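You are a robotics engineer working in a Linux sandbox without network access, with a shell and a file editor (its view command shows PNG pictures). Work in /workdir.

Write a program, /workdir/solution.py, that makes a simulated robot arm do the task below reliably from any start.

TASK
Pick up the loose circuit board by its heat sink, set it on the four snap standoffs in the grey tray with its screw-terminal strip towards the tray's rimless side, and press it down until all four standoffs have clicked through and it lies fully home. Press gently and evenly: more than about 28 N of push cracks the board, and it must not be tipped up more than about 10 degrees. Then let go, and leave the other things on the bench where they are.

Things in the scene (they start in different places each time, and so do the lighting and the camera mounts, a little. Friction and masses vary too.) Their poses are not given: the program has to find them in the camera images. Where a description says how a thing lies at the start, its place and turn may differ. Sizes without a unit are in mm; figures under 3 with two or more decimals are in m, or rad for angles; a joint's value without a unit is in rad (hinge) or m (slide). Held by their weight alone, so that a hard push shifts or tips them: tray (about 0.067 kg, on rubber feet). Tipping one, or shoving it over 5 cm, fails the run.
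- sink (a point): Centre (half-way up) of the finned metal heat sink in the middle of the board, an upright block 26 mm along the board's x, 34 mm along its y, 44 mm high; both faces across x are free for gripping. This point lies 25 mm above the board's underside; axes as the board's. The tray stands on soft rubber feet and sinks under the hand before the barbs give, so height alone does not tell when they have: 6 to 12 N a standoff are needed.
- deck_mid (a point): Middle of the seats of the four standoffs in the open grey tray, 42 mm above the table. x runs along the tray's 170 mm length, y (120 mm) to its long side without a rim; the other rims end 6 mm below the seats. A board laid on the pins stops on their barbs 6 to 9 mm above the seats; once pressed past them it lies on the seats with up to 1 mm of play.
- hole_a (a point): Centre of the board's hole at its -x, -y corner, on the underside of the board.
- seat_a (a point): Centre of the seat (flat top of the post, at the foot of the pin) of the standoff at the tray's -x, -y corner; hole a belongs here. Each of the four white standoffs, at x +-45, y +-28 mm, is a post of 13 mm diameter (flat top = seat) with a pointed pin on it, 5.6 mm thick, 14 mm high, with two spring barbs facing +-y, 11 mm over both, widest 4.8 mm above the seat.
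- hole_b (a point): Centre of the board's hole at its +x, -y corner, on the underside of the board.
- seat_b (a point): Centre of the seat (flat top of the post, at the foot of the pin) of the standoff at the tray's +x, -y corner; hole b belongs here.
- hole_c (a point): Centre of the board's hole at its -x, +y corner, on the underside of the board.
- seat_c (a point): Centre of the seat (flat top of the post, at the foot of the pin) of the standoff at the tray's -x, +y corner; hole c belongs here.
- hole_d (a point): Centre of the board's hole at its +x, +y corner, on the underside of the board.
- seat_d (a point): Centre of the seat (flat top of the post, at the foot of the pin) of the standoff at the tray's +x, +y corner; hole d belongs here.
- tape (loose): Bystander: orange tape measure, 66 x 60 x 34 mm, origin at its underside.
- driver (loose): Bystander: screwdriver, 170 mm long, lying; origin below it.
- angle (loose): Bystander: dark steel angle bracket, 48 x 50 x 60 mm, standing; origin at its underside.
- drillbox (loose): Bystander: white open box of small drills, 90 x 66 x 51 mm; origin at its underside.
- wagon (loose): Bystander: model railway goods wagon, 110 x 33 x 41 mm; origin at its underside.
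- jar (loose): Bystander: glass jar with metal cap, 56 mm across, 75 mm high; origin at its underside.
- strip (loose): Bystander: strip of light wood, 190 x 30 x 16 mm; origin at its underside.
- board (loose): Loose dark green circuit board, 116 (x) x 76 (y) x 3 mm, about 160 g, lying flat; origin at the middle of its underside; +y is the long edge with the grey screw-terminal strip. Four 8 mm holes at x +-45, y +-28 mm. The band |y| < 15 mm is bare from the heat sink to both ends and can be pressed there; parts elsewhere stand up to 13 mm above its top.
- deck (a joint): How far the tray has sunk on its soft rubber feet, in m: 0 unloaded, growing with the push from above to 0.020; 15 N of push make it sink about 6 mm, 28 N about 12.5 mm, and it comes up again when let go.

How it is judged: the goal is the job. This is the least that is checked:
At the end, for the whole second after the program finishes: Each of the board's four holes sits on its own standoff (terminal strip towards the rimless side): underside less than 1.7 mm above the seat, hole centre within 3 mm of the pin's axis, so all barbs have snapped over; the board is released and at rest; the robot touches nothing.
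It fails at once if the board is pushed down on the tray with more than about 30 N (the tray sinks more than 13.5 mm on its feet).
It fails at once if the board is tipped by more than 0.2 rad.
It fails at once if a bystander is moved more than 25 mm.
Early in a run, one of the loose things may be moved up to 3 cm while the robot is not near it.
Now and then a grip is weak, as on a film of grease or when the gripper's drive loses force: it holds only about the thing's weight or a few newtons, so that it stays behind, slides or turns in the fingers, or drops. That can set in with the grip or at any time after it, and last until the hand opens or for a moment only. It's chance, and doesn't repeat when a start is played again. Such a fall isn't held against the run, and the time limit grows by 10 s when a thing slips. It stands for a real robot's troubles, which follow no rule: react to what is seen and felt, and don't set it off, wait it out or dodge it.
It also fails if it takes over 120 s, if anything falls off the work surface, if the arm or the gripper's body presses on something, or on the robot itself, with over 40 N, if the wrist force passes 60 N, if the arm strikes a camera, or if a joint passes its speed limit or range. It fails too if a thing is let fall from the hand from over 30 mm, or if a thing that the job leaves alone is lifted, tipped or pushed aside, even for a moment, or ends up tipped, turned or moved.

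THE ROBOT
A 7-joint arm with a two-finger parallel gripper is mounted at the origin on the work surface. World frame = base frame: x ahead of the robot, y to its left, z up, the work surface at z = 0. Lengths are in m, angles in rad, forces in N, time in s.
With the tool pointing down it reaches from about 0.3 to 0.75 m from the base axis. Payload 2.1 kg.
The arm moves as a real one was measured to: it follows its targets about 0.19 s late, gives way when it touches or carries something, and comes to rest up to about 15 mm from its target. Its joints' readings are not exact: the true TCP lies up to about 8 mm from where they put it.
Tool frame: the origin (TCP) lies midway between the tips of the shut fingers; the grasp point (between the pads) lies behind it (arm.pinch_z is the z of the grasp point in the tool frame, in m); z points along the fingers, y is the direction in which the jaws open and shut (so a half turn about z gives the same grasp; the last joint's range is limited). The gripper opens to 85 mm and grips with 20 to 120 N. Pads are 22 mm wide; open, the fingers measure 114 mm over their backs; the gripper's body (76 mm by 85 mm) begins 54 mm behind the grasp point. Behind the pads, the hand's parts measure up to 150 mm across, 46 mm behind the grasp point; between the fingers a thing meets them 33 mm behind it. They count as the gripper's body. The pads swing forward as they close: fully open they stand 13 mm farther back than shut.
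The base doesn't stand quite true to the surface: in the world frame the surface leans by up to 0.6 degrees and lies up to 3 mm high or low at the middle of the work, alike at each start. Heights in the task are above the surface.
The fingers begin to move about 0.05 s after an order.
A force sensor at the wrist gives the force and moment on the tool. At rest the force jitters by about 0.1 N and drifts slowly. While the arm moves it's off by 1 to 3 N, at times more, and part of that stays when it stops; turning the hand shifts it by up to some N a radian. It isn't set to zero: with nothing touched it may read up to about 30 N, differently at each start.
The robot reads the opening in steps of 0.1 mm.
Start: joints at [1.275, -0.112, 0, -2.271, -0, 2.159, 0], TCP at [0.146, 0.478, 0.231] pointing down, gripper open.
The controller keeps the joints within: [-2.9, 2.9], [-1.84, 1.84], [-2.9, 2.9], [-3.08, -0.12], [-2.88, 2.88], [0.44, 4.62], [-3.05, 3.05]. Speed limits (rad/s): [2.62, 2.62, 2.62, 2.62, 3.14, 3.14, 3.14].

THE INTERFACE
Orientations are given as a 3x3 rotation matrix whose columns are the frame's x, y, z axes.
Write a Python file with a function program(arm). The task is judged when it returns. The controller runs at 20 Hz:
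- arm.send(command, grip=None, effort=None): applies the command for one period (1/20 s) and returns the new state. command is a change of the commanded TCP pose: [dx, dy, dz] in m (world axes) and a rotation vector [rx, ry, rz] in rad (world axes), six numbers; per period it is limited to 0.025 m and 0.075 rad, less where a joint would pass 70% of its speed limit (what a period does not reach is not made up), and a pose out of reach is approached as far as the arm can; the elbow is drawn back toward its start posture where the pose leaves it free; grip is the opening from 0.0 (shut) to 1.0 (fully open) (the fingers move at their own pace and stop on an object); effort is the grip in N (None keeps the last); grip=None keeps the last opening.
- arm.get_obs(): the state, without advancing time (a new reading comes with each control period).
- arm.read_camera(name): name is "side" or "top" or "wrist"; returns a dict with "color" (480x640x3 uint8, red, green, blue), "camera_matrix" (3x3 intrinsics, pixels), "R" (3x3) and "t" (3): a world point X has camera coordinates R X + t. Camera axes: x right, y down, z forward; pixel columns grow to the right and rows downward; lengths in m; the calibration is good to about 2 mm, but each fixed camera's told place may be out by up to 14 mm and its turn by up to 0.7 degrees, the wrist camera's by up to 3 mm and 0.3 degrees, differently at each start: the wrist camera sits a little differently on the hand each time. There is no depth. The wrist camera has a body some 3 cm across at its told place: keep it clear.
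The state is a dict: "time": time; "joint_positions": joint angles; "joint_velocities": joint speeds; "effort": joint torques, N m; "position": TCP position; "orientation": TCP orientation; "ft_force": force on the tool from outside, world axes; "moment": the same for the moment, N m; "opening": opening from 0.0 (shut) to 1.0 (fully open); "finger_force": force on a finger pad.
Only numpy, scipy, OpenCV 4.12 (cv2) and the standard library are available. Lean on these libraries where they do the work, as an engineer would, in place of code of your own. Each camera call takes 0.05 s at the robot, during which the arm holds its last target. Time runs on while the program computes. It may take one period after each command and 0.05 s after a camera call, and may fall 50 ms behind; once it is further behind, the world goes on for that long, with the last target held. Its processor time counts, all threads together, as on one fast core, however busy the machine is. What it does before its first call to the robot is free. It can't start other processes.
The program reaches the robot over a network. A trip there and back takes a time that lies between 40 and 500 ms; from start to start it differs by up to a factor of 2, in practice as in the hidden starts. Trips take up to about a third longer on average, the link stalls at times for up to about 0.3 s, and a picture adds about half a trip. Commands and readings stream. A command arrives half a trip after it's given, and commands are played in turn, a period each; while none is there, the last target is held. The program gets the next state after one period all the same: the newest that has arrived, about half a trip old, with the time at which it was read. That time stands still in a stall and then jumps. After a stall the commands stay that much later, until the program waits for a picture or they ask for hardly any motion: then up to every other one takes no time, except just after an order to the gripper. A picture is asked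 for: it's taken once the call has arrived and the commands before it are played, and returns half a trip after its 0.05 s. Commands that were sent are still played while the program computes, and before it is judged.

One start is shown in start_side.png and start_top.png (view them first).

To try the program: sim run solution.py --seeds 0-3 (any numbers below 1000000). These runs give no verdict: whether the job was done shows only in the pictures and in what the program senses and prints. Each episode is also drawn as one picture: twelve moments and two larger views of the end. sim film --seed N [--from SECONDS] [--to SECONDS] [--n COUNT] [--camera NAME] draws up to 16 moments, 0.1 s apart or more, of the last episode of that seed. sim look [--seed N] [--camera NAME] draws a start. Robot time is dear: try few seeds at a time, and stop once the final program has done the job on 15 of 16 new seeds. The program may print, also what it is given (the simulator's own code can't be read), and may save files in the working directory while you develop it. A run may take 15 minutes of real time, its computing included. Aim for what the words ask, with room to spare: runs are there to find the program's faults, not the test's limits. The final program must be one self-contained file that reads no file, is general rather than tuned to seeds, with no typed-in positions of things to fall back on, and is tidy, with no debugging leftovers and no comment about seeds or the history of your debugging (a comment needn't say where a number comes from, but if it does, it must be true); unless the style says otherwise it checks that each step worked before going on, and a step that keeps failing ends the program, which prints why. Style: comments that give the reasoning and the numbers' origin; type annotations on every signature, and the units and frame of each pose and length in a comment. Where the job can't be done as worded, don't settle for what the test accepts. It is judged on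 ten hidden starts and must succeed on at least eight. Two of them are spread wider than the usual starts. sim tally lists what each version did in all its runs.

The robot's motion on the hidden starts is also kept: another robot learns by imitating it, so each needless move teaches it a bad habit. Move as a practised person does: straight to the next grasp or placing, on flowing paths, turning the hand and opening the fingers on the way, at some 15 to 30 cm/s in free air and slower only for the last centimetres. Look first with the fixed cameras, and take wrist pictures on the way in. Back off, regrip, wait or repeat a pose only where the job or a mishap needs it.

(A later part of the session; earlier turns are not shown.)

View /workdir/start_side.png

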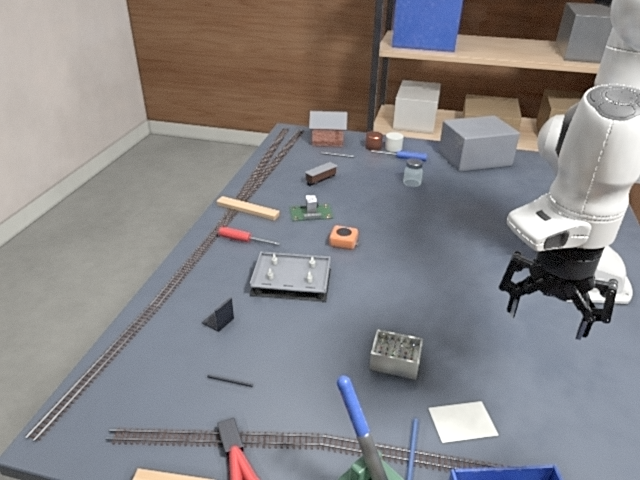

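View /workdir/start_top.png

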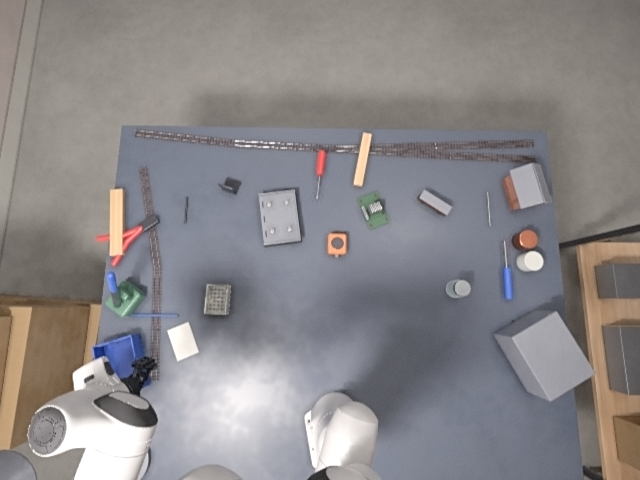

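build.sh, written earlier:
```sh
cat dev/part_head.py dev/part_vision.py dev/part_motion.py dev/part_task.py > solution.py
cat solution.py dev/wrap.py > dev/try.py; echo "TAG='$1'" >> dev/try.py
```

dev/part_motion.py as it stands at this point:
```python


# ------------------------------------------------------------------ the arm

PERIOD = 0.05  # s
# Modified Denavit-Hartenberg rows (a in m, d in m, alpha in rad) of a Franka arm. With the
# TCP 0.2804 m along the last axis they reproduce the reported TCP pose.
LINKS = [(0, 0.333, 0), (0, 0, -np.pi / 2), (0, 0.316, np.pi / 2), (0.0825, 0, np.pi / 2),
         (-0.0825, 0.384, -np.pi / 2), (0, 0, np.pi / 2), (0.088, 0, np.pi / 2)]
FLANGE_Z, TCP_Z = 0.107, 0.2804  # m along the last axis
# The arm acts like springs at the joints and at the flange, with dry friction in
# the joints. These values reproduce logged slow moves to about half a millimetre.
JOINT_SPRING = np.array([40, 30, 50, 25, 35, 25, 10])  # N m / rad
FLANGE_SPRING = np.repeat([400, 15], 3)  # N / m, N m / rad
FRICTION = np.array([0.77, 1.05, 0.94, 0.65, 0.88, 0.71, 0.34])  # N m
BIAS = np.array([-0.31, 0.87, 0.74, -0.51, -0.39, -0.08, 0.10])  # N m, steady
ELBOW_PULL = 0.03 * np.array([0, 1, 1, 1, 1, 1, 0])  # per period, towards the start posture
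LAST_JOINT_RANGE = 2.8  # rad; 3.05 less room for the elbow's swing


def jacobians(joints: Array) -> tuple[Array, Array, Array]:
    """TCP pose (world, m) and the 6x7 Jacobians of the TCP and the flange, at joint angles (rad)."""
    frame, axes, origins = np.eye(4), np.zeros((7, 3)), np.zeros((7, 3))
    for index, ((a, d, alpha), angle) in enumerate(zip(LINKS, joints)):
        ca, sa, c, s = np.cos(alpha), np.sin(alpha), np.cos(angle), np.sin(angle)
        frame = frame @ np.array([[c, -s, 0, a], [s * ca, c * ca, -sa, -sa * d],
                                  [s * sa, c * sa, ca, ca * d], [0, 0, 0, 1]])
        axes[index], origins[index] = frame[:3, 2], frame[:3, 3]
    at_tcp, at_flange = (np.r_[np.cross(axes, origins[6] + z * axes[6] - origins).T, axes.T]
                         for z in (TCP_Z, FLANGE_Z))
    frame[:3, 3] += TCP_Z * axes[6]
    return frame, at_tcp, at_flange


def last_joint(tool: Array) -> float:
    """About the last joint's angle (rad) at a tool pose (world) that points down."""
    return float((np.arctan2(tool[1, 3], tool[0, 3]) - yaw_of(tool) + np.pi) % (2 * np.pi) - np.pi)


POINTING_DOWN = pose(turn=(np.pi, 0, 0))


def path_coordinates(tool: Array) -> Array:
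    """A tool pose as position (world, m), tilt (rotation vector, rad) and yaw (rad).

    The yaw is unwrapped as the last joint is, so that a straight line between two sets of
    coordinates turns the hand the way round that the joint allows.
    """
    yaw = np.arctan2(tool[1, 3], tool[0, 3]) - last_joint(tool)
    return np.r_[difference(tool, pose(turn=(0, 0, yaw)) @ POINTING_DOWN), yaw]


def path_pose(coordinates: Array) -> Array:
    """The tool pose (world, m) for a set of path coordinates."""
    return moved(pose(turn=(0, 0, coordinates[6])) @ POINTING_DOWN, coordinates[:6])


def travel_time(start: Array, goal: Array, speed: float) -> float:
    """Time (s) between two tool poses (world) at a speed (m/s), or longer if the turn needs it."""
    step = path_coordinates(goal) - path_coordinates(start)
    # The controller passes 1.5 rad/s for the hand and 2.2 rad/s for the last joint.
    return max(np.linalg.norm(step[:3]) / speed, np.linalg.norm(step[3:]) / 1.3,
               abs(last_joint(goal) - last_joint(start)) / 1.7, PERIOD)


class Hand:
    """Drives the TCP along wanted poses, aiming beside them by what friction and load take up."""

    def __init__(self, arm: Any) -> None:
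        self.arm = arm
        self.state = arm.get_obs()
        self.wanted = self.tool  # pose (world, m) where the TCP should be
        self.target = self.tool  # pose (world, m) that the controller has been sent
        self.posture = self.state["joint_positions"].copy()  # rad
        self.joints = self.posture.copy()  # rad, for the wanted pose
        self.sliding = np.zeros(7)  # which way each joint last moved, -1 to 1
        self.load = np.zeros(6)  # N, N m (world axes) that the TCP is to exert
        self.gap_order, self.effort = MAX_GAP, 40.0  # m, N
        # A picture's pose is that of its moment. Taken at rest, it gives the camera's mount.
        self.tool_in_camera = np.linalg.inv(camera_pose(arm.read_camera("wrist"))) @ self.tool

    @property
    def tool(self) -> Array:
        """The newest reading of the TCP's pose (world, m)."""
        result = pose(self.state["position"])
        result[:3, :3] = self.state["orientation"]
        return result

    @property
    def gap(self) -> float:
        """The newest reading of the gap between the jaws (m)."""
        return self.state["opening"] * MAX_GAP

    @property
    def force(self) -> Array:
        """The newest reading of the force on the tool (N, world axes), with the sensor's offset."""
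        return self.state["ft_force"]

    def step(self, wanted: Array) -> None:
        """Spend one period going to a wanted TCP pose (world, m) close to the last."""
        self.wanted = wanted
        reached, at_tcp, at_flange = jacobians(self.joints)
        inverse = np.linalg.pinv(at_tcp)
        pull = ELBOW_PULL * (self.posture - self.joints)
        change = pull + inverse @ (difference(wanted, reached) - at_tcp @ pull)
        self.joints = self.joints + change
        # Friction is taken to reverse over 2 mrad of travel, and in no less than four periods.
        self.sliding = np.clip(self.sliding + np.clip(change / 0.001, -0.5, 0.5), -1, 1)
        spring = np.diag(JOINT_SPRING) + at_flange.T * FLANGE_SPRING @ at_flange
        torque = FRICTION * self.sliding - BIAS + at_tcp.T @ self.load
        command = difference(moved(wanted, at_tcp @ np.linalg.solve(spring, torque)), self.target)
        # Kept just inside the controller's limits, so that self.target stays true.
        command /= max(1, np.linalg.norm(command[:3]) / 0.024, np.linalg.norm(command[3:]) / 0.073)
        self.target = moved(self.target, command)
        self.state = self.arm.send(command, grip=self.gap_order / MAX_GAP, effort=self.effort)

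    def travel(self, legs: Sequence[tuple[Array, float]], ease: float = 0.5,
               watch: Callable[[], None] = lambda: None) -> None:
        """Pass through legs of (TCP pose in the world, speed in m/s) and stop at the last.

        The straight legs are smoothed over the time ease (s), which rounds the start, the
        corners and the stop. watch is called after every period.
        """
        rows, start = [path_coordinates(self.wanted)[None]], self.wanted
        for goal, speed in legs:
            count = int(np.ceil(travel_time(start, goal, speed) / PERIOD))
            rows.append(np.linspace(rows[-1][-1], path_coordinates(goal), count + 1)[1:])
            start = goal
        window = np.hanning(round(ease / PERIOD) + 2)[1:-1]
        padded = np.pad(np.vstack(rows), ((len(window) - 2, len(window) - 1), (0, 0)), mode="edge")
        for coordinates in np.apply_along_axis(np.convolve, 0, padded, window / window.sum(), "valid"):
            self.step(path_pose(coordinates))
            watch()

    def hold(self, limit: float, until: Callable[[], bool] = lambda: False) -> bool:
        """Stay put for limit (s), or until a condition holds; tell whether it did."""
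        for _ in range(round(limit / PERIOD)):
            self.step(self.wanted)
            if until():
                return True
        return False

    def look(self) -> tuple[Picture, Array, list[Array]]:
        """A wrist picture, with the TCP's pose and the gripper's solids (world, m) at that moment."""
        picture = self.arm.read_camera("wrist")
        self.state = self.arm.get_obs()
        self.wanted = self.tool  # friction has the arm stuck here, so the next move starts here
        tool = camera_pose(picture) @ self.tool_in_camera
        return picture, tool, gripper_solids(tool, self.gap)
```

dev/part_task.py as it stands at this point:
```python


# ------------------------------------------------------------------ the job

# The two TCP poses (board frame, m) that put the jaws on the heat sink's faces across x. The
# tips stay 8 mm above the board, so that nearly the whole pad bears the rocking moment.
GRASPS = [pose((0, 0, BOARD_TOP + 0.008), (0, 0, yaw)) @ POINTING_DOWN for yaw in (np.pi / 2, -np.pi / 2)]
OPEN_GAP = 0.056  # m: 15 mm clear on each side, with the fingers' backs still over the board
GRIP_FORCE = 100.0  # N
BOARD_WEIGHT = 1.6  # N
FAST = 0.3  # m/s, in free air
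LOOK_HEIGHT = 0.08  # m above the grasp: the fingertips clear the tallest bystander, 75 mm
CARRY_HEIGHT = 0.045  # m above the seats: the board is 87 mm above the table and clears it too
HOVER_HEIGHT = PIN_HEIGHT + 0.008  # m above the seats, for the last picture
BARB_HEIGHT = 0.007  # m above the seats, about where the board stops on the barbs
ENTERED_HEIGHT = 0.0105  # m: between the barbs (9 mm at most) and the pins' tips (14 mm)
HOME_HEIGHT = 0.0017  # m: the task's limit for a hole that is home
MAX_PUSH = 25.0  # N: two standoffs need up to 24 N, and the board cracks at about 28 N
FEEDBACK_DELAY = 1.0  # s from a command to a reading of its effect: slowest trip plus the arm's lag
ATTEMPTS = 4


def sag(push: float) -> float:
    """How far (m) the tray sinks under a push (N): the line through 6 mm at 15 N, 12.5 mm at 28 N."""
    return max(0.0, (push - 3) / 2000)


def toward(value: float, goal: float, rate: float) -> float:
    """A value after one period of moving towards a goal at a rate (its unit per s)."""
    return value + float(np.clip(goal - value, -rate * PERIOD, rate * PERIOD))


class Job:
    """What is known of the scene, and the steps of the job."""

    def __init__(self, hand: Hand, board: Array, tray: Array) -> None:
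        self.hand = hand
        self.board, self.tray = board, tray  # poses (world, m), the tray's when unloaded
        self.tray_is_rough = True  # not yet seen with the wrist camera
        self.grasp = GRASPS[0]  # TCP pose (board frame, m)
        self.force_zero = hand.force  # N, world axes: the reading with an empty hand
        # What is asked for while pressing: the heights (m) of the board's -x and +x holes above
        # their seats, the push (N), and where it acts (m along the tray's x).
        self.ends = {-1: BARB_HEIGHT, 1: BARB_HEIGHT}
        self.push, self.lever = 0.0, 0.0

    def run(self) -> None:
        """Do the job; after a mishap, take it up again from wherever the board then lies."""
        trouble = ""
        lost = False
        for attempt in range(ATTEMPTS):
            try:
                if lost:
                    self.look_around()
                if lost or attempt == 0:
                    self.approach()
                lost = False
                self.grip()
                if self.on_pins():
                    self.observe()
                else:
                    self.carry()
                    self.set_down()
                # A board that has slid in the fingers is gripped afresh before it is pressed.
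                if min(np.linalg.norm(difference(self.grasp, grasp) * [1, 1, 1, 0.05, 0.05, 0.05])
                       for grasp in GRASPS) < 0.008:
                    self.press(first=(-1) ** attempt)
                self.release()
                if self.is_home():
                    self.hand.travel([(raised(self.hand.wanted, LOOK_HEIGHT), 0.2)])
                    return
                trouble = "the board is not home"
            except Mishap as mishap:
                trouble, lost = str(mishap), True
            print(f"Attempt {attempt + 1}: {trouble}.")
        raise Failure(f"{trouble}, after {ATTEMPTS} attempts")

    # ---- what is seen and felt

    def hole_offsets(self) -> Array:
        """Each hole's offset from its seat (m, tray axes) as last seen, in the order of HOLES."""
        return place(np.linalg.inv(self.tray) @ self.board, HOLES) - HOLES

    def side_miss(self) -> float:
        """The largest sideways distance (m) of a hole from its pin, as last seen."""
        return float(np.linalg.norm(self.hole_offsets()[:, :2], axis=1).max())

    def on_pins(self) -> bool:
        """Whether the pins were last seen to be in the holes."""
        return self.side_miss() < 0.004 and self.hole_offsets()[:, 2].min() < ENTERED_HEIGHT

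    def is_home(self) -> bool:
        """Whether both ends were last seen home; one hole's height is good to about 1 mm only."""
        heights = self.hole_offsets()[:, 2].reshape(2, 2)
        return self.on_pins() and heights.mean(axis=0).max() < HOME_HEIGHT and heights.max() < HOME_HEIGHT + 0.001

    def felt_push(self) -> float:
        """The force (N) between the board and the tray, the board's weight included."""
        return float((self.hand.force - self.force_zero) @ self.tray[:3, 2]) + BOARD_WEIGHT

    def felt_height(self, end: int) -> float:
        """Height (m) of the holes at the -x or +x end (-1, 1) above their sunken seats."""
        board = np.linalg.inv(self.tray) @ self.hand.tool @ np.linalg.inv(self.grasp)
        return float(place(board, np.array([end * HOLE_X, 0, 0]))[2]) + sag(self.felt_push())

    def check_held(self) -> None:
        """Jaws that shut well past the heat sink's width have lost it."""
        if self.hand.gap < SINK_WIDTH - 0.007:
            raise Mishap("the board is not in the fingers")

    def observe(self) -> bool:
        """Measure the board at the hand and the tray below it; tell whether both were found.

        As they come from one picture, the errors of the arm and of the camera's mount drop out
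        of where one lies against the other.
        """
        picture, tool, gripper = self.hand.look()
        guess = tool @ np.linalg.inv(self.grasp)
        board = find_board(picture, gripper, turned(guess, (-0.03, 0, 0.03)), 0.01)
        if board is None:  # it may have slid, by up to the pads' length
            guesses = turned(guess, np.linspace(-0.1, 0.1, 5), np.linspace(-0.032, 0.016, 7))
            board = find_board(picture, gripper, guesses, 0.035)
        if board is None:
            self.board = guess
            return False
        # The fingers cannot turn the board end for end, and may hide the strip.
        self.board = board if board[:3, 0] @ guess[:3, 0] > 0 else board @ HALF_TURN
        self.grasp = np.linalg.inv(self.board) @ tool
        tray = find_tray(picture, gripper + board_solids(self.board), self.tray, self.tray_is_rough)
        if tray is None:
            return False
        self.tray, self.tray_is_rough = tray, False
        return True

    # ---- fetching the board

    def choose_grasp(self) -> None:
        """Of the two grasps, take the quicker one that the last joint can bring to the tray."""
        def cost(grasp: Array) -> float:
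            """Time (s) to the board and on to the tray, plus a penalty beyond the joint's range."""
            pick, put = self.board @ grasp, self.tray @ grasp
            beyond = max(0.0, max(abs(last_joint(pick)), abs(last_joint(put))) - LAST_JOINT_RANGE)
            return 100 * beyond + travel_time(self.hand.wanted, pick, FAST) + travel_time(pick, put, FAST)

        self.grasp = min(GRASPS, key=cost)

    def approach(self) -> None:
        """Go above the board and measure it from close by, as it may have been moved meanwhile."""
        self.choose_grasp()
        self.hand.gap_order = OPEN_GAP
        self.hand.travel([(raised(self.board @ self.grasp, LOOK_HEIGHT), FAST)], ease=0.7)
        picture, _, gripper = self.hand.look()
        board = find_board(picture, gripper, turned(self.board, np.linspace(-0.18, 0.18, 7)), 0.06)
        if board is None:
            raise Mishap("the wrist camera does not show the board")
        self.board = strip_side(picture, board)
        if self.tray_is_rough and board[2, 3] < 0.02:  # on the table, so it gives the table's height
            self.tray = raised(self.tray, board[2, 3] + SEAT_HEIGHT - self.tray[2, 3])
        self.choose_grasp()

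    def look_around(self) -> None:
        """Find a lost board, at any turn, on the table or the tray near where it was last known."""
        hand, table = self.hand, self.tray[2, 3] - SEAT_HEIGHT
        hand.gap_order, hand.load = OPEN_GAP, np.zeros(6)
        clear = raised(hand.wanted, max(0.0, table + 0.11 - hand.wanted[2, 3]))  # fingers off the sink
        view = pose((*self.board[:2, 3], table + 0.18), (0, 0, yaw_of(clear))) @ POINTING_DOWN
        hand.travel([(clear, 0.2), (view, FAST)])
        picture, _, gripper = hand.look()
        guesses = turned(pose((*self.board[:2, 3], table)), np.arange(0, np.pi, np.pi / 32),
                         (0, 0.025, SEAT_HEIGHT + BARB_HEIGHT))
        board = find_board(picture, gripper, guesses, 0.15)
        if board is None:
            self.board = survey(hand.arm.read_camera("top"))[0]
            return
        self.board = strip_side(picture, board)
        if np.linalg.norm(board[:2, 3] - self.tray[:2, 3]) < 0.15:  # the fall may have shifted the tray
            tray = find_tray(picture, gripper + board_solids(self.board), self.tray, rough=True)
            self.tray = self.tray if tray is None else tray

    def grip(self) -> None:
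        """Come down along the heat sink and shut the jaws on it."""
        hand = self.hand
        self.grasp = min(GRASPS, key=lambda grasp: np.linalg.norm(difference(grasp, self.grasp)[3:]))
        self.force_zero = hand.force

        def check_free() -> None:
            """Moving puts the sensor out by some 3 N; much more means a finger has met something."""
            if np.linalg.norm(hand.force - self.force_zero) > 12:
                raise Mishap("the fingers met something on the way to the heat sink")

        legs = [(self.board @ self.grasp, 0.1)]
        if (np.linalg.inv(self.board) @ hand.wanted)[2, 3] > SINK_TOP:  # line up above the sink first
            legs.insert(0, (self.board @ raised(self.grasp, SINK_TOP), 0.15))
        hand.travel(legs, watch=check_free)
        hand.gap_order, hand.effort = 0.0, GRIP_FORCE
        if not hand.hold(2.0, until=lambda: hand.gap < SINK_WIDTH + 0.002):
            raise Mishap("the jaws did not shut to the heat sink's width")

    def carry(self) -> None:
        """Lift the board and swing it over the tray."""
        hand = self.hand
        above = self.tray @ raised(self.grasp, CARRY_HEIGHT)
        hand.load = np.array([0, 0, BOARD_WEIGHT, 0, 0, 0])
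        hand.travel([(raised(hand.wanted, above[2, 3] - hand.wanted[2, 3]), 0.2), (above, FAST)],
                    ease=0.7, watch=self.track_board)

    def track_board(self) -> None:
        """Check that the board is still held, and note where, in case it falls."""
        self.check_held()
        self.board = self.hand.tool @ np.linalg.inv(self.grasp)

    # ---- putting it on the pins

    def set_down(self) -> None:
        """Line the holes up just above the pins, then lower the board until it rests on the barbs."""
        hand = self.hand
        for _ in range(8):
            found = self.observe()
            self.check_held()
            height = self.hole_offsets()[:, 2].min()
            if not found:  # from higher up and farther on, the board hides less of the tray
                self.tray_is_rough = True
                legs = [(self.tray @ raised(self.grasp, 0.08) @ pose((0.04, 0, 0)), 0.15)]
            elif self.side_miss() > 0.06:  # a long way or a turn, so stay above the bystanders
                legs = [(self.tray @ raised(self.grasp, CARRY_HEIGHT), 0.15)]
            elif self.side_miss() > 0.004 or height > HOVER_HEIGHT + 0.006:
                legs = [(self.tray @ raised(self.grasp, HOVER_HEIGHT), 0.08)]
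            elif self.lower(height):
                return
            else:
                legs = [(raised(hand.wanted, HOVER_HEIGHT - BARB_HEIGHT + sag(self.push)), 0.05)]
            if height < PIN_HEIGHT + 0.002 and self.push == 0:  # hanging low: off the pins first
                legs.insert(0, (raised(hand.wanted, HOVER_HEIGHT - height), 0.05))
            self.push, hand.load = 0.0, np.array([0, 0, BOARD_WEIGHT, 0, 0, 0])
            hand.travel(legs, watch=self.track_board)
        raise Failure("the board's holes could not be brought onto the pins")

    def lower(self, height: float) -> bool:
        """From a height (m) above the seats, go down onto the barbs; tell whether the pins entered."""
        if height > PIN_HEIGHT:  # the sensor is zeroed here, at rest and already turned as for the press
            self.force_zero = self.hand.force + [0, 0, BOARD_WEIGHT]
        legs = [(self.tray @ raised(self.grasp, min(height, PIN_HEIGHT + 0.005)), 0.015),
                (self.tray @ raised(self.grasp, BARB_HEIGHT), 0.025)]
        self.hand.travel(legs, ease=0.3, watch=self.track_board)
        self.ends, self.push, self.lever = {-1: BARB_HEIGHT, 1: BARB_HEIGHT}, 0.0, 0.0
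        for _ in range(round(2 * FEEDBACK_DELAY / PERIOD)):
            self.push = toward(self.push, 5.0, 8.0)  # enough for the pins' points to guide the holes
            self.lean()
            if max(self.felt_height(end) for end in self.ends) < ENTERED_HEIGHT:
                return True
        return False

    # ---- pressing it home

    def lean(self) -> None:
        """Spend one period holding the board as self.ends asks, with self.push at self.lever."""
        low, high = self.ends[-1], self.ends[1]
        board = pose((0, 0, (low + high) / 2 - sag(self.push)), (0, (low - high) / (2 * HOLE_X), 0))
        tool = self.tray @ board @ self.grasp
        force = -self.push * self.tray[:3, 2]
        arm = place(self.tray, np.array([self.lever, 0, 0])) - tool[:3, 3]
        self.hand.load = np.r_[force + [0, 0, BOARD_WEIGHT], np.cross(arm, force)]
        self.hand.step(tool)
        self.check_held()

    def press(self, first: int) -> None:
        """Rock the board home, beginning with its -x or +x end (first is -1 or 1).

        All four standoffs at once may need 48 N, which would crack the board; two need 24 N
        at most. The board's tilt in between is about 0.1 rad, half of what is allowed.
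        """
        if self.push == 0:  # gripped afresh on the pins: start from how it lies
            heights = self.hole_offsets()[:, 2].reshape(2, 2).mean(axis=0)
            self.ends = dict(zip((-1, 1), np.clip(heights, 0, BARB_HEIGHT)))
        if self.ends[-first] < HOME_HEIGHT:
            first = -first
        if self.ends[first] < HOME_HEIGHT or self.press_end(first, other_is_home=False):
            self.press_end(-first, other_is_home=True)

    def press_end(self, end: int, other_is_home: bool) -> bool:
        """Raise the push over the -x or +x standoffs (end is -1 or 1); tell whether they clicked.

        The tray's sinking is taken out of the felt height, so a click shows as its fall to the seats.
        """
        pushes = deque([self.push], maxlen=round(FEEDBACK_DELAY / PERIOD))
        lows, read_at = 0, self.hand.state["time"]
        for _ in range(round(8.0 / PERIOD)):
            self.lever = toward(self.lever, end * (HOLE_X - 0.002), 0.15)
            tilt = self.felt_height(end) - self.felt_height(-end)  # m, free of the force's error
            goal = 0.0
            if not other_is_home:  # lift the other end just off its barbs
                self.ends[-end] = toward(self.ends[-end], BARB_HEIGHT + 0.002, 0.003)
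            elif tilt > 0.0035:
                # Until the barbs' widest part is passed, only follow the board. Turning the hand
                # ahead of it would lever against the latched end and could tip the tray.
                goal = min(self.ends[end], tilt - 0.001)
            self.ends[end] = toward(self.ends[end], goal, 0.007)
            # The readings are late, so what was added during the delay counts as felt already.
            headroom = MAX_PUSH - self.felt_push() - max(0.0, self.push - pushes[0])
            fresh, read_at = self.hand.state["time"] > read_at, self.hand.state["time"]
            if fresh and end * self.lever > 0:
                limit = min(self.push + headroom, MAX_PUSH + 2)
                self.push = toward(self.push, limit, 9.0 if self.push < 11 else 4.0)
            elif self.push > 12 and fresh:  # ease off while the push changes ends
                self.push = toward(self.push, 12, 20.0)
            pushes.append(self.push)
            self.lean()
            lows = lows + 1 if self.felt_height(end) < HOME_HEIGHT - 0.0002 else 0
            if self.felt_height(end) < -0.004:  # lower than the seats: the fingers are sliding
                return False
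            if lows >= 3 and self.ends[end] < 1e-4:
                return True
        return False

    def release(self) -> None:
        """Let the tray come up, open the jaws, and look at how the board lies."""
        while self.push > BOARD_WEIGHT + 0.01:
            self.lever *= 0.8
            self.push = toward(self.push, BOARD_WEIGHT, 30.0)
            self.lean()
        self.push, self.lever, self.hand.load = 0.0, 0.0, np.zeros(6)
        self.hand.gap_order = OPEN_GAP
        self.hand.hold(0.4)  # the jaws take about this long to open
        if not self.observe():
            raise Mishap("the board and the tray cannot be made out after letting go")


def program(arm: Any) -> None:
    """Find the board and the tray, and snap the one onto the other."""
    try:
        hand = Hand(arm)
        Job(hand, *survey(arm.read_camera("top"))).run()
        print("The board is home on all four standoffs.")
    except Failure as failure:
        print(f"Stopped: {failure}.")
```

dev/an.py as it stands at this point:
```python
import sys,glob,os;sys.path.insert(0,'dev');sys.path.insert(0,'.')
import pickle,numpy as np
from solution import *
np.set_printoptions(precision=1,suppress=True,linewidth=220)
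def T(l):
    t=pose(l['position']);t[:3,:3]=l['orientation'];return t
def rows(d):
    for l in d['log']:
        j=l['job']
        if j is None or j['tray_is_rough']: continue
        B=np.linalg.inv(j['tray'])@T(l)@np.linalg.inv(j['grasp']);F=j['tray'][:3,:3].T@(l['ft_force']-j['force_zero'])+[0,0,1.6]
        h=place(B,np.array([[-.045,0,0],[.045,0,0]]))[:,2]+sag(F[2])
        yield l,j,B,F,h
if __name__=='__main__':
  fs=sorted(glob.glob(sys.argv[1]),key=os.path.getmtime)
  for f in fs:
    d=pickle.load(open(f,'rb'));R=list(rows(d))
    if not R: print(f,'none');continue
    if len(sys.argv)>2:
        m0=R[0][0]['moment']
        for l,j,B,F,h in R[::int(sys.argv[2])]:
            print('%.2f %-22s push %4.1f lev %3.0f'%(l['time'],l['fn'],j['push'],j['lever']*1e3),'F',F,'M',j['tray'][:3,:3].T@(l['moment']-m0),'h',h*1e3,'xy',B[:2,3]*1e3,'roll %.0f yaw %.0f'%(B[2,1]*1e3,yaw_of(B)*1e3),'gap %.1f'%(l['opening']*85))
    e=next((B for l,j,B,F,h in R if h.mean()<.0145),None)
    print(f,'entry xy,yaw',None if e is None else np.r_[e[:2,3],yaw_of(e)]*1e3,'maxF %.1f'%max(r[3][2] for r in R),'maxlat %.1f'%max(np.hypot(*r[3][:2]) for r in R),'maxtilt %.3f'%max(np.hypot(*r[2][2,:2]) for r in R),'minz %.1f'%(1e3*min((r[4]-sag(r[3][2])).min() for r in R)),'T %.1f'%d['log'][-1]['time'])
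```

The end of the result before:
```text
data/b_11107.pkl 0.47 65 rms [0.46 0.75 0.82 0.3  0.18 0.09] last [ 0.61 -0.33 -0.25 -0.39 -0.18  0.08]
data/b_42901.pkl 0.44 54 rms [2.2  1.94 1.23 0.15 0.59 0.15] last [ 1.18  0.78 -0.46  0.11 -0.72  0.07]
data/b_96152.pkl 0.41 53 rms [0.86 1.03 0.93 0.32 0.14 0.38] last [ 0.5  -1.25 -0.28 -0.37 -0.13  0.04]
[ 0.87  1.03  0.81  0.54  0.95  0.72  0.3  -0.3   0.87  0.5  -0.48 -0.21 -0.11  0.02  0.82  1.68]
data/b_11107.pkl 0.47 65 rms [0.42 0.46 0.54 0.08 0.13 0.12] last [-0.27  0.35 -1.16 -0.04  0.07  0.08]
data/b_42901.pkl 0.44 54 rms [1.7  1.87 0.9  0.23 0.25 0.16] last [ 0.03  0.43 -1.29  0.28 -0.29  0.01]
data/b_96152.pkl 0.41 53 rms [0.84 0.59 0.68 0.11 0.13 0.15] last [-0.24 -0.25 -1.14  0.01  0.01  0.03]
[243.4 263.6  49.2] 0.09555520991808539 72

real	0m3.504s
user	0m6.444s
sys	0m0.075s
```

```bash
cd /workdir; python3 - <<'E'
s=open('dev/part_motion.py').read()
s=s.replace("[0.77, 1.05, 0.94, 0.65, 0.88, 0.71, 0.34]","[0.87, 1.03, 0.81, 0.54, 0.95, 0.72, 0.30]")
s=s.replace("BIAS = np.array([-0.31, 0.87, 0.74, -0.51, -0.39, -0.08, 0.10])  # N m, steady\n","BIAS = np.array([-0.30, 0.87, 0.50, -0.48, -0.21, -0.11, 0.02])  # N m, steady\nEXTRA_WEIGHT = 0.82  # N at the flange, which the controller does not hold up\n")
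s=s.replace("- BIAS + at_tcp.T @ self.load","- BIAS + EXTRA_WEIGHT * at_flange[2] + at_tcp.T @ self.load")
s=s.replace("        self.wanted = self.tool  # friction has the arm stuck here, so the next move starts here\n","")
open('dev/part_motion.py','w').write(s)
s=open('dev/part_task.py').read()
a=s.index("    def set_down");b=s.index("    # ---- pressing it home")
s=s[:a]+'''    def set_down(self) -> None:
        """Line the holes up just above the pins, then lower the board until it rests on the barbs."""
        hand = self.hand
        aim = np.zeros(6)  # m, rad (tray axes): set against the arm's miss after a failed entry
        for _ in range(8):
            found = self.observe()
            self.check_held()
            self.board = hand.wanted @ np.linalg.inv(self.grasp)  # the arm settles after the picture
            height = self.hole_offsets()[:, 2].min()
            legs = []
            if height < PIN_HEIGHT + 0.002:  # it has slid down in the fingers: off the pins first
                legs.append((raised(hand.wanted, HOVER_HEIGHT - height), 0.05))
            if not found:  # from higher up and farther on, the board hides less of the tray
                self.tray_is_rough = True
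                legs.append((self.tray @ raised(self.grasp, 0.08) @ pose((0.04, 0, 0)), 0.15))
            elif self.side_miss() > 0.06:  # a long way or a turn, so stay above the bystanders
                legs.append((self.tray @ raised(self.grasp, CARRY_HEIGHT), 0.15))
            elif legs or self.side_miss() > 0.004 or height > HOVER_HEIGHT + 0.006:
                legs.append((self.tray @ raised(self.grasp, HOVER_HEIGHT), 0.08))
            elif self.lower(aim):
                return
            else:
                print("The pins did not enter the holes; lining up again.")
                stuck = np.linalg.inv(self.tray) @ hand.tool @ np.linalg.inv(self.grasp)
                aim = np.clip(aim - difference(stuck, np.eye(4)) * [1, 1, 0, 0, 0, 1],
                              -AIM_LIMIT, AIM_LIMIT)
                self.push, hand.load = 0.0, CARRYING
                legs.append((self.tray @ raised(self.grasp, HOVER_HEIGHT), 0.05))
            hand.travel(legs, watch=self.track_board)
        raise Failure("the board's holes could not be brought onto the pins")

    def lower(self, aim: Array) -> bool:
        """Go down onto the barbs, off the pins' axes by aim (m, rad; tray axes); tell if they entered."""
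        # The sensor is zeroed here, with the hand all but still and turned as for the press.
        self.force_zero = self.hand.force + [0, 0, BOARD_WEIGHT]
        self.aim = pose(aim[:3], aim[3:])
        legs = [(self.tray @ self.aim @ raised(self.grasp, PIN_HEIGHT + 0.005), 0.015),
                (self.tray @ self.aim @ raised(self.grasp, BARB_HEIGHT), 0.025)]
        self.hand.travel(legs, ease=0.3, watch=self.track_board)
        self.ends, self.push, self.lever = {-1: BARB_HEIGHT, 1: BARB_HEIGHT}, 0.0, 0.0
        for _ in range(round(2 * FEEDBACK_DELAY / PERIOD)):
            self.push = toward(self.push, 5.0, 8.0)  # enough for the pins' points to guide the holes
            self.lean()
            if max(self.felt_height(end) for end in self.ends) < ENTERED_HEIGHT:
                return True
        return False

'''+s[b:]
# the aim is kept as a pose on the job
s=s.replace("        aim = np.zeros(6)  # m, rad (tray axes): set against the arm's miss after a failed entry\n","")
s=s.replace("self.lower(aim)","self.lower()")
s=s.replace('''                aim = np.clip(aim - difference(stuck, np.eye(4)) * [1, 1, 0, 0, 0, 1],
                              -AIM_LIMIT, AIM_LIMIT)
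''','''                self.aim = pose((*np.clip(self.aim[:2, 3] - stuck[:2, 3], -0.004, 0.004), 0))
''')
s=s.replace('''    def lower(self, aim: Array) -> bool:
        """Go down onto the barbs, off the pins' axes by aim (m, rad; tray axes); tell if they entered."""''','''    def lower(self) -> bool:
        """Go down over the pins onto the barbs; tell whether the pins entered the holes."""''').replace("        self.aim = pose(aim[:3], aim[3:])\n","")
s=s.replace("        self.force_zero = hand.force  # N, world axes: the reading with an empty hand\n","        self.force_zero = hand.force  # N, world axes: the reading with an empty hand\n        self.aim = np.eye(4)  # shift (tray frame, m) against the arm's miss, after a failed entry\n")
s=s.replace("tool = self.tray @ board @ self.grasp","tool = self.tray @ self.aim @ board @ self.grasp")
s=s.replace("hand.load = np.array([0, 0, BOARD_WEIGHT, 0, 0, 0])","hand.load = CARRYING")
s=s.replace("BOARD_WEIGHT = 1.6  # N\n","BOARD_WEIGHT = 1.6  # N\nCARRYING = np.array([0, 0, BOARD_WEIGHT, 0, 0, 0])  # N, N m (world axes): the load with the board aloft\n")
s=s.replace("np.r_[force + [0, 0, BOARD_WEIGHT], np.cross(arm, force)]","CARRYING + np.r_[force, np.cross(arm, force)]")
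a=s.index("    def press_end");b=s.index("    def release")
s=s[:a]+'''    def press_end(self, end: int, other_is_home: bool) -> bool:
        """Raise the push over the -x or +x standoffs (end is -1 or 1); tell whether they clicked.

        The tray's sinking is taken out of the felt height, so a click shows as its fall to the seats.
        """
        # The push rises quickly to a base (N) and slowly from there. For the first end, that is
        # just under the 12 N that the softest barbs need. The second is levered against the first:
        # with 19 N, even 24 N on its barbs acts within 0.08 m of the middle and cannot tip the tray.
        base = 19.0 if other_is_home else 11.0
        pushes = deque([self.push], maxlen=round(FEEDBACK_DELAY / PERIOD))
        low_readings, read_at = 0, self.hand.state["time"]
        for _ in range(round(7.0 / PERIOD)):
            self.lever = toward(self.lever, end * (HOLE_X - 0.002), 0.15)
            if other_is_home:  # lead the board by 2 mm at most, which bounds the hand's moment
                rise = self.felt_height(end) - self.felt_height(-end)
                self.ends[end] = toward(self.ends[end], np.clip(rise - 0.0025, 0, self.ends[end]), 0.007)
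            else:  # the other end is lifted just off its barbs
                self.ends[end] = toward(self.ends[end], 0.0, 0.007)
                self.ends[-end] = toward(self.ends[-end], BARB_HEIGHT + 0.001, 0.003)
            if self.hand.state["time"] > read_at:  # no more push while the link stalls
                read_at = self.hand.state["time"]
                # Readings are late, so what was added during the delay counts as felt already.
                headroom = MAX_PUSH - self.felt_push() - max(0.0, self.push - pushes[0])
                self.push = toward(self.push, min(self.push + headroom, MAX_PUSH + 1),
                                   9.0 if self.push < base else 2.0 if other_is_home else 4.0)
            pushes.append(self.push)
            self.lean()
            if min(self.felt_height(end), self.felt_height(-end)) < -0.004:
                return False  # lower than the seats allow: the fingers are sliding down the sink
            low_readings = low_readings + 1 if self.felt_height(end) < HOME_HEIGHT else 0
            if low_readings >= 3 and self.ends[end] < 1e-4:
                return True
        return False

'''+s[b:]
s=s.replace("lead the board by 2 mm at most","lead the board by 2.5 mm at most")
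open('dev/part_task.py','w').write(s)
s=open('dev/an.py').read()
s=s.replace("'h',h*1e3,","'cop %4.0f'%(1e3*((-(j['tray'][:3,:3].T@(l['moment']-m0))[1]-.25*F[0])/max(F[2],3)+.25*(h[0]-h[1])/.09)),'h',h*1e3,").replace("""'M',j['tray'][:3,:3].T@(l['moment']-m0),""","").replace("m0=R[0][0]['moment']","m0=next(r for r in R if r[0]['fn']=='travel/lower')[0]['moment']").replace("for l,j,B,F,h in R[::int(sys.argv[2])]:","for l,j,B,F,h in [r for r in R if r[0]['fn'] not in ('travel/set_down','travel/run')][::int(sys.argv[2])]:").replace("%-22s","%-14s")
open('dev/an.py','w').write(s)
E
sh dev/build.sh c; sim run dev/try.py --seeds 5-7; python3 dev/an.py 'data/c_*' 4
```

```text
seed 5: ran (19.07 s, 0.38 s of it while the program computed)
  peaks (forces smoothed over 0.04 s; joint_speed as a share of its limit): {'wrist_N': 18.87, 'joint_speed': 0.29}
  printed:
    8.9 obs True miss [ 0.9  3.5  2.2  3.3 -1.1  0.3] rel [-6.6  5.1 47.5 -7.2 11.4 11.2] holes [47.5 46.8 48.1 47.5] grasp [   1.2   -0.5   12.1   -1.5    2.5 1577. ] shares [0.98, 0.98, 0.97, 0.97, 0.88]
    10.3 obs True miss [-0.3 -0.3  0.   1.8 -0.3 -0.4] rel [ 0.2 -0.7 25.9 -5.5  6.6  0.8] holes [25.9 25.4 26.3 25.8] grasp [   1.2   -0.4   11.9   -5.6    4.9 1576.2] shares [0.99, 0.99, 0.81]
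    16.6 obs True miss [-1.7 -0.1  1.8  0.2 -2.7  0.8] rel [-0.5 -0.3  0.2  8.4  6.7 -3.8] holes [-0.4  0.4  0.   0.8] grasp [   1.    -0.7   13.4  -13.8   -6.4 1579.8] shares [0.96, 0.96, 0.95]
    The board is home on all four standoffs.
    /workdir/data/c_98498.pkl
seed 6: ran (20.22 s, 0.38 s of it while the program computed)
  peaks (forces smoothed over 0.04 s; joint_speed as a share of its limit): {'wrist_N': 20.17, 'joint_speed': 0.27}
  printed:
    8.9 obs True miss [-0.9  0.5  1.6  2.1 -1.6 -5.4] rel [-10.5   3.4  44.1  -1.1   2.9  21.5] holes [44.1 44.  44.2 44.1] grasp [   1.7   -0.7   12.2    7.9   -1.1 1568.5] shares [0.96, 0.97, 1.0, 1.0, 0.98]
    10.2 obs True miss [-1.6  2.   1.   2.7  0.1  1.8] rel [-2.2  1.9 26.2 -7.9  7.7  5.9] holes [26.4 25.7 26.8 26.1] grasp [   1.6   -0.7   12.1    8.     2.3 1567.5] shares [1.0, 1.0, 0.92]
    17.7 obs True miss [-2.4  1.7  1.2  2.2 -0.  -1.7] rel [-1.2  0.4 -0.2 10.5 -5.  -3.1] holes [-0.5  0.4 -0.8  0.2] grasp [   0.8   -0.3   13.4   15.8  -13.8 1568.9] shares [0.99, 0.99, 0.99]
    The board is home on all four standoffs.
    /workdir/data/c_15673.pkl
seed 7: ran (22.25 s, 0.38 s of it while the program computed)
  peaks (forces smoothed over 0.04 s; joint_speed as a share of its limit): {'wrist_N': 21.17, 'joint_speed': 0.27}
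  printed:
    10.3 obs True miss [-0.7  2.6  2.2  3.6 -2.9 -6.5] rel [-29.7 -15.2  47.4  -9.9  -8.5   6.9] holes [48.  47.2 47.6 46.7] grasp [  -0.3   -0.3   11.9    6.5    8.6 1564.1] shares [0.95, 0.96, 0.95, 0.96, 0.93]
    12.1 obs True miss [ 0.3  0.7  1.3  4.3 -2.4  0.2] rel [-0.2 -0.7 23.9 -2.1  4.  -0.2] holes [23.8 23.7 24.1 23.9] grasp [  -0.2   -0.3   11.9    8.4    5.8 1565.3] shares [0.97, 0.97, 0.96]
    19.7 obs True miss [-1.8  0.   1.1 -3.8 -4.   0.8] rel [-0.9 -0.5 -0.2  6.5 -1.1  0.2] holes [-0.4  0.2 -0.5  0.1] grasp [  -0.3   -0.2   13.2    7.5    0.5 1565.8] shares [0.93, 0.93, 1.0]
    The board is home on all four standoffs.
    /workdir/data/c_2886.pkl
seed 5 drawn, picture: /workdir/pics/film_10_5.png
seed 6 drawn, picture: /workdir/pics/film_10_6.png
seed 7 drawn, picture: /workdir/pics/film_10_7.png
3 run
10.35 travel/lower   push  0.0 lev   0 F [-0.2  0.2  0.5] cop   16 h [22.4 21.8] xy [ 0.5 -0.8] roll 6 yaw -1 gap 24.7
10.54 travel/lower   push  0.0 lev   0 F [-0.2  0.5  0.6] cop   17 h [23.1 22.6] xy [ 1.5 -0.4] roll 6 yaw -1 gap 24.7
10.75 travel/lower   push  0.0 lev   0 F [-0.2  0.3  0.6] cop   12 h [23.2 22.7] xy [ 1.7 -0.3] roll 6 yaw -1 gap 24.7
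10.95 travel/lower   push  0.0 lev   0 F [-0.1  0.4  0.9] cop    6 h [23.  22.8] xy [ 2.2 -0.8] roll 3 yaw -1 gap 24.7
11.12 travel/lower   push  0.0 lev   0 F [0.1 0.2 0.7] cop  -14 h [21.3 21.5] xy [ 2.3 -1.1] roll 1 yaw -2 gap 24.7
11.35 lean/lower     push  0.4 lev   0 F [0.1 0.3 0.3] cop   -5 h [16.1 16.4] xy [ 1.5 -0.9] roll 1 yaw -1 gap 24.7
11.56 lean/lower     push  2.0 lev   0 F [-1.1  0.8  1.1] cop   -1 h [11.2 11.3] xy [ 1.  -0.7] roll 1 yaw -1 gap 24.7
11.72 lean/press_end push  3.3 lev  22 F [-1.3  0.9  1.5] cop   23 h [9.2 9.2] xy [ 0.4 -0.2] roll 0 yaw 0 gap 24.7
11.96 lean/press_end push  5.1 lev  43 F [-1.6  1.1  2.5] cop   30 h [8.2 8.2] xy [ 0.  -0.1] roll -0 yaw 1 gap 24.7
12.16 lean/press_end push  6.9 lev  43 F [ 0.5 -0.8  4.4] cop   74 h [8.5 7.8] xy [-1.1  0.1] roll 1 yaw -2 gap 24.7
12.35 lean/press_end push  8.7 lev  43 F [-0.5 -0.1  5.9] cop   57 h [10.8  8. ] xy [-1.1  0. ] roll 3 yaw -4 gap 24.7
12.55 lean/press_end push 10.0 lev  43 F [-0.7 -0.6  8.1] cop   55 h [11.6  7.3] xy [-0.9 -0.1] roll 3 yaw -4 gap 24.7
12.74 lean/press_end push 11.6 lev  43 F [-0.7  0.  10.5] cop   48 h [12.5  6.9] xy [-0.9 -0.2] roll 2 yaw -4 gap 24.7
12.95 lean/press_end push 12.4 lev  43 F [-0.7 -0.4 12.3] cop   45 h [13.2  6.2] xy [-0.8 -0.3] roll 2 yaw -4 gap 24.7
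13.16 lean/press_end push 13.2 lev  43 F [-0.8 -0.2  8.9] cop   68 h [9.3 1.6] xy [-1.2 -0.5] roll 2 yaw -3 gap 24.7
13.36 lean/press_end push 14.0 lev  28 F [-1.2 -0.8 13.8] cop   47 h [9.1 1. ] xy [-1.1 -0.5] roll 1 yaw -3 gap 24.7
13.56 lean/press_end push 15.8 lev  -2 F [-1.2 -1.  13.7] cop   48 h [9.1 1. ] xy [-0.9 -0.4] roll 1 yaw -3 gap 24.7
13.74 lean/press_end push 17.6 lev -32 F [-1.4 -1.6 14. ] cop   36 h [9.1 1.2] xy [-0.6 -0.3] roll 1 yaw -3 gap 24.7
13.88 lean/press_end push 19.4 lev -43 F [-2.3 -0.4 16.5] cop   29 h [8.3 1.3] xy [-0.3 -0.5] roll 0 yaw 0 gap 24.7
14.15 lean/press_end push 19.8 lev -43 F [-3.  -0.6 19. ] cop    3 h [6.9 1.4] xy [-0.4 -0.4] roll -0 yaw 1 gap 24.7
14.33 lean/press_end push 19.4 lev -43 F [-3.1 -0.9 20.5] cop   -5 h [6.2 1.3] xy [-0.4 -0.3] roll -1 yaw 0 gap 24.7
14.55 lean/press_end push 19.6 lev -43 F [-2.2 -0.8 20.8] cop  -21 h [5.4 1.6] xy [-0.5 -0.2] roll -0 yaw 0 gap 24.7
14.75 lean/press_end push 20.0 lev -43 F [-4.3 -1.9 15.9] cop   68 h [ 1.3 -1.1] xy [-1.  -0.1] roll 1 yaw 1 gap 24.7
14.96 lean/press_end push 20.4 lev -43 F [-3.5 -0.9 19. ] cop   37 h [1.7 0.8] xy [-0.3  0.3] roll 4 yaw 1 gap 24.7
15.14 lean/release   push 17.6 lev -28 F [-3.4 -1.2 19.8] cop   15 h [0.8 0.8] xy [-0.2  0.4] roll 3 yaw 1 gap 24.7
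15.26 lean/release   push 11.6 lev -11 F [-2.8 -0.9 20.3] cop    2 h [0.7 1.1] xy [-0.2  0.4] roll 3 yaw 1 gap 24.7
15.55 lean/release   push  5.6 lev  -5 F [-2.7 -0.8 18.6] cop   -9 h [0.3 0.9] xy [-0.1  0.4] roll 4 yaw 1 gap 24.7
15.74 hold/release   push  0.0 lev   0 F [-0.2  0.3 13.1] cop   -6 h [0.1 0.8] xy [-0.2  0.4] roll 4 yaw 1 gap 24.7
15.93 hold/release   push  0.0 lev   0 F [-0.1  0.8  7.3] cop    9 h [0.7 1.4] xy [-0.1  0.4] roll 4 yaw 1 gap 24.7
data/c_98498.pkl entry xy,yaw [ 1.4 -0.8 -1.4] maxF 20.9 maxlat 5.2 maxtilt 0.090 minz -8.0 T 17.5
10.30 travel/lower   push  0.0 lev   0 F [-0.2 -0.1  0. ] cop   18 h [23.1 22.2] xy [-1.2  1.1] roll 7 yaw 3 gap 24.6
10.48 travel/lower   push  0.0 lev   0 F [-0.3  0.5  0.5] cop   36 h [23.3 22.5] xy [-0.1  0.9] roll 6 yaw 2 gap 24.6
10.71 travel/lower   push  0.0 lev   0 F [-0.6  0.1  0.5] cop   46 h [23.6 22.9] xy [0.4 0.9] roll 6 yaw 1 gap 24.6
10.98 travel/lower   push  0.0 lev   0 F [-0.9  0.1  0.4] cop   70 h [23.5 22.8] xy [0.4 1. ] roll 5 yaw 1 gap 24.6
11.18 travel/lower   push  0.0 lev   0 F [ 0.2 -0.1  0.3] cop  -18 h [22.2 22. ] xy [1.1 0.9] roll 3 yaw 1 gap 24.6
11.38 lean/lower     push  0.4 lev   0 F [-0.6  0.3  0.3] cop   43 h [18.6 18.6] xy [0.3 1.3] roll 2 yaw 0 gap 24.6
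11.55 lean/lower     push  2.0 lev   0 F [-0.3  0.2  0.5] cop   18 h [14.5 14.5] xy [0.  1.3] roll 2 yaw 0 gap 24.6
11.78 lean/press_end push  3.2 lev   8 F [-0.1  0.   0.8] cop   -2 h [9.5 9.4] xy [-0.1  1.2] roll 1 yaw -0 gap 24.6
11.96 lean/press_end push  5.0 lev  38 F [-0.3 -0.3  0.3] cop   26 h [8.2 8. ] xy [-0.5  0.7] roll 1 yaw -1 gap 24.6
12.18 lean/press_end push  6.8 lev  43 F [-0.1 -0.4  1.4] cop   50 h [7.5 7.4] xy [-0.9  0.5] roll 1 yaw -1 gap 24.6
12.35 lean/press_end push  7.7 lev  43 F [ 0.1 -1.   4.6] cop   71 h [7.9 7.6] xy [-1.   0.6] roll -1 yaw -0 gap 24.6
12.59 lean/press_end push  9.5 lev  43 F [ 0.3 -0.8  6.2] cop   28 h [10.2  7.5] xy [-0.9  0.5] roll 0 yaw -1 gap 24.6
12.79 lean/press_end push 11.3 lev  43 F [-0.4 -0.7  8. ] cop   64 h [10.9  6.9] xy [-0.8  0.5] roll 0 yaw -0 gap 24.6
12.97 lean/press_end push 12.1 lev  43 F [-0.3 -0.3  9.2] cop   54 h [11.8  6.6] xy [-0.7  0.4] roll 0 yaw -0 gap 24.6
13.18 lean/press_end push 12.9 lev  43 F [-0.3 -0.2 11.2] cop   50 h [12.7  6.1] xy [-0.6  0.4] roll 0 yaw -1 gap 24.6
13.39 lean/press_end push 13.7 lev  43 F [-1.4 -0.1 13.6] cop   49 h [12.7  5.3] xy [-0.4  0.3] roll -0 yaw -1 gap 24.6
13.56 lean/press_end push 14.5 lev  43 F [ 0.6 -0.4 10.9] cop   65 h [8.7 0.8] xy [-0.9  0.5] roll -0 yaw -0 gap 24.6
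13.79 lean/press_end push 15.3 lev  28 F [-1.6  0.1 14.1] cop   51 h [8.7 0.6] xy [-0.7  0.5] roll -2 yaw -0 gap 24.6
13.99 lean/press_end push 17.1 lev  -2 F [-1.1  0.1 14.1] cop   53 h [8.6 0.5] xy [-0.8  0.5] roll -1 yaw -0 gap 24.6
14.10 lean/press_end push 18.5 lev -32 F [-0.9 -0.1 14.3] cop   58 h [8.6 0.5] xy [-0.8  0.5] roll -1 yaw -0 gap 24.6
14.39 lean/press_end push 19.6 lev -43 F [-3.2 -0.2 16.7] cop   47 h [8.3 0.7] xy [-0.7  0.6] roll 2 yaw -2 gap 24.6
14.57 lean/press_end push 20.0 lev -43 F [-2.9  0.1 18.3] cop   26 h [6.8 0.6] xy [-0.8  0.6] roll 4 yaw -1 gap 24.6
14.59 lean/press_end push 20.2 lev -43 F [-2.8  0.5 18.6] cop   23 h [6.8 0.7] xy [-0.8  0.6] roll 4 yaw -2 gap 24.6
14.97 lean/press_end push 20.5 lev -43 F [-3.8  0.8 21. ] cop    1 h [6.1 0.8] xy [-0.6  0.5] roll 2 yaw -2 gap 24.6
15.17 lean/press_end push 20.9 lev -43 F [-2.8 -0.1 20.4] cop  -12 h [5.4 0.8] xy [-0.5  0.7] roll 2 yaw -2 gap 24.6
15.38 lean/press_end push 21.3 lev -43 F [-1.7  0.5 20.5] cop  -18 h [4.5 1. ] xy [-0.7  0.6] roll 3 yaw -3 gap 24.6
15.58 lean/press_end push 21.7 lev -43 F [-6.   1.2 19.7] cop   66 h [ 1.8 -0.5] xy [-0.8  0.7] roll 0 yaw -2 gap 24.6
15.72 lean/press_end push 22.1 lev -43 F [-5.1  1.  19.9] cop   47 h [ 1.5 -0.2] xy [-0.8  0.8] roll -0 yaw -2 gap 24.6
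15.99 lean/release   push 19.3 lev -28 F [-4.6  0.8 20.3] cop   34 h [ 0.4 -0.2] xy [-0.9  0.8] roll 1 yaw -2 gap 24.6
16.18 lean/release   push 13.3 lev -11 F [-4.   0.4 21.5] cop   16 h [0.2 0.3] xy [-0.9  0.9] roll 1 yaw -2 gap 24.6
16.38 lean/release   push  7.3 lev  -5 F [-3.4  0.7 22.1] cop    6 h [0.  0.4] xy [-0.9  0.9] roll 0 yaw -2 gap 24.6
16.59 lean/release   push  1.6 lev  -2 F [-2.7  0.9 19. ] cop    1 h [-0.7 -0.2] xy [-0.9  0.9] roll -0 yaw -2 gap 24.6
16.78 hold/release   push  0.0 lev   0 F [-0.4 -1.3 11.8] cop   12 h [-0.3  0.2] xy [-0.9  0.9] roll 0 yaw -2 gap 24.6
16.98 hold/release   push  0.0 lev   0 F [-0.5 -1.4  6.8] cop   34 h [-0.   0.5] xy [-0.7  0.9] roll 0 yaw -2 gap 24.6
data/c_15673.pkl entry xy,yaw [-0.   1.3 -0. ] maxF 22.1 maxlat 6.2 maxtilt 0.090 minz -9.5 T 18.5
12.22 travel/lower   push  0.0 lev   0 F [ 0.3 -0.1 -0.1] cop  -21 h [24.4 24.4] xy [1.1 0.3] roll 5 yaw -0 gap 24.7
12.43 travel/lower   push  0.0 lev   0 F [ 0.1 -0.2  0. ] cop  -12 h [24.4 24.4] xy [1.1 0.4] roll 5 yaw -0 gap 24.7
12.60 travel/lower   push  0.0 lev   0 F [ 0.2 -0.1 -0.1] cop  -18 h [24.4 24.4] xy [1.1 0.4] roll 5 yaw -0 gap 24.7
12.78 travel/lower   push  0.0 lev   0 F [0.2 0.  0.1] cop  -15 h [24.4 24.4] xy [1.1 0.2] roll 5 yaw -0 gap 24.7
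12.98 travel/lower   push  0.0 lev   0 F [-0.3  0.2  0.4] cop   17 h [23.6 23.6] xy [0.9 0.5] roll 4 yaw -1 gap 24.7
13.21 travel/lower   push  0.0 lev   0 F [-0.1 -0.2  0. ] cop   -2 h [20.1 20.2] xy [0.6 1.4] roll 4 yaw -1 gap 24.7
13.32 lean/lower     push  1.6 lev   0 F [ 0.4 -0.5 -0.1] cop  -39 h [17.6 17.7] xy [0.5 1.5] roll 4 yaw -1 gap 24.7
13.56 lean/lower     push  3.2 lev   0 F [ 0.  -0.5 -0.2] cop   -5 h [11.6 11.7] xy [0.5 1.3] roll 3 yaw -3 gap 24.7
13.83 lean/press_end push  4.5 lev  22 F [-0.3 -0.3  0.7] cop    8 h [8.5 8.4] xy [-0.1  0.2] roll 1 yaw -3 gap 24.7
14.01 lean/press_end push  6.3 lev  43 F [-0.3 -0.1  0.7] cop   22 h [7.7 7.5] xy [-0.7  0.1] roll 1 yaw -3 gap 24.7
14.18 lean/press_end push  8.1 lev  43 F [-0.2 -0.6  2.9] cop   50 h [7.3 7.1] xy [-0.9  0.1] roll 1 yaw -3 gap 24.7
14.43 lean/press_end push  9.9 lev  43 F [ 0.9 -0.3  4.2] cop   72 h [8.4 7.1] xy [-1.1 -0.1] roll 7 yaw -3 gap 24.7
14.60 lean/press_end push 11.4 lev  43 F [ 0.2 -0.6  5.9] cop   69 h [10.   6.8] xy [-1.  -0.2] roll 6 yaw -4 gap 24.7
14.80 lean/press_end push 12.2 lev  43 F [-0.  -1.   9.2] cop   54 h [11.3  6.7] xy [-0.9 -0.3] roll 4 yaw -4 gap 24.7
15.00 lean/press_end push 13.0 lev  43 F [-0.1 -1.  10.8] cop   53 h [11.9  6. ] xy [-0.8 -0.4] roll 3 yaw -4 gap 24.7
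15.14 lean/press_end push 13.8 lev  43 F [ 0.1 -0.7 12.2] cop   44 h [12.3  5.4] xy [-0.8 -0.4] roll 3 yaw -4 gap 24.7
15.42 lean/press_end push 14.6 lev  43 F [ 1.6  1.  10.7] cop   74 h [9.8 1.8] xy [-1.2 -0.7] roll 0 yaw -4 gap 24.7
15.57 lean/press_end push 15.2 lev  36 F [-1.1 -1.3 14. ] cop   57 h [8.5 0.3] xy [-1.1 -0.5] roll -1 yaw -4 gap 24.7
15.78 lean/press_end push 17.0 lev   5 F [-1.3 -1.4 14.2] cop   52 h [8.6 0.3] xy [-1.  -0.5] roll -1 yaw -4 gap 24.7
15.99 lean/press_end push 18.8 lev -24 F [-0.6 -0.7 14.7] cop   54 h [8.6 0.4] xy [-1.1 -0.6] roll -1 yaw -4 gap 24.7
16.23 lean/press_end push 19.6 lev -43 F [-2.4 -1.  15.2] cop   45 h [8.4 0.3] xy [-1.  -0.6] roll -3 yaw -3 gap 24.7
16.41 lean/press_end push 20.0 lev -43 F [-2.2 -1.7 17.8] cop   32 h [6.8 0.1] xy [-1.2 -0.6] roll -5 yaw -2 gap 24.7
16.62 lean/press_end push 20.4 lev -43 F [-3.1 -1.9 19.4] cop   19 h [5.9 0.2] xy [-1.1 -0.6] roll -3 yaw -0 gap 24.7
16.81 lean/press_end push 20.8 lev -43 F [-3.2 -1.8 20.2] cop    9 h [5.8 0.2] xy [-1.1 -0.6] roll -2 yaw -0 gap 24.7
17.01 lean/press_end push 21.2 lev -43 F [-2.4 -1.4 20.1] cop   -8 h [5.3 0.5] xy [-1.1 -0.6] roll -3 yaw 0 gap 24.7
17.22 lean/press_end push 21.6 lev -43 F [-1.7 -1.  20.8] cop  -21 h [4.3 0.7] xy [-1.2 -0.5] roll -4 yaw 0 gap 24.7
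17.42 lean/press_end push 22.0 lev -43 F [-1.8 -0.9 20.9] cop  -23 h [3.9 0.7] xy [-1.3 -0.5] roll -3 yaw 0 gap 24.7
17.62 lean/press_end push 22.4 lev -43 F [-3.9 -1.4 21.3] cop   25 h [2.4 0.1] xy [-1.3 -0.4] roll -4 yaw 1 gap 24.7
17.77 lean/press_end push 22.8 lev -43 F [-4.6 -1.3 20.7] cop   42 h [ 0.7 -0.4] xy [-1.4 -0.3] roll -4 yaw 2 gap 24.7
17.94 lean/release   push 16.8 lev -18 F [-4.3 -1.1 21.2] cop   37 h [ 0.1 -0.1] xy [-1.5 -0.2] roll -3 yaw 2 gap 24.7
18.22 lean/release   push 10.8 lev  -7 F [-3.7 -1.7 22.2] cop   18 h [-0.1  0.2] xy [-1.5 -0.2] roll -3 yaw 1 gap 24.7
18.43 lean/release   push  4.8 lev  -3 F [-3.8 -1.8 21.5] cop   10 h [-0.4  0. ] xy [-1.5 -0.1] roll -2 yaw 1 gap 24.7
18.62 hold/release   push  0.0 lev   0 F [-1.7  0.6 14.1] cop   18 h [-0.6 -0.1] xy [-1.5 -0.2] roll -2 yaw 1 gap 24.7
18.77 hold/release   push  0.0 lev   0 F [-1.3  1.1  9.5] cop   26 h [-0.4  0.2] xy [-1.4 -0.1] roll -2 yaw 1 gap 24.7
data/c_2886.pkl entry xy,yaw [ 0.5  1.3 -2.6] maxF 22.4 maxlat 5.6 maxtilt 0.092 minz -10.0 T 20.5
```

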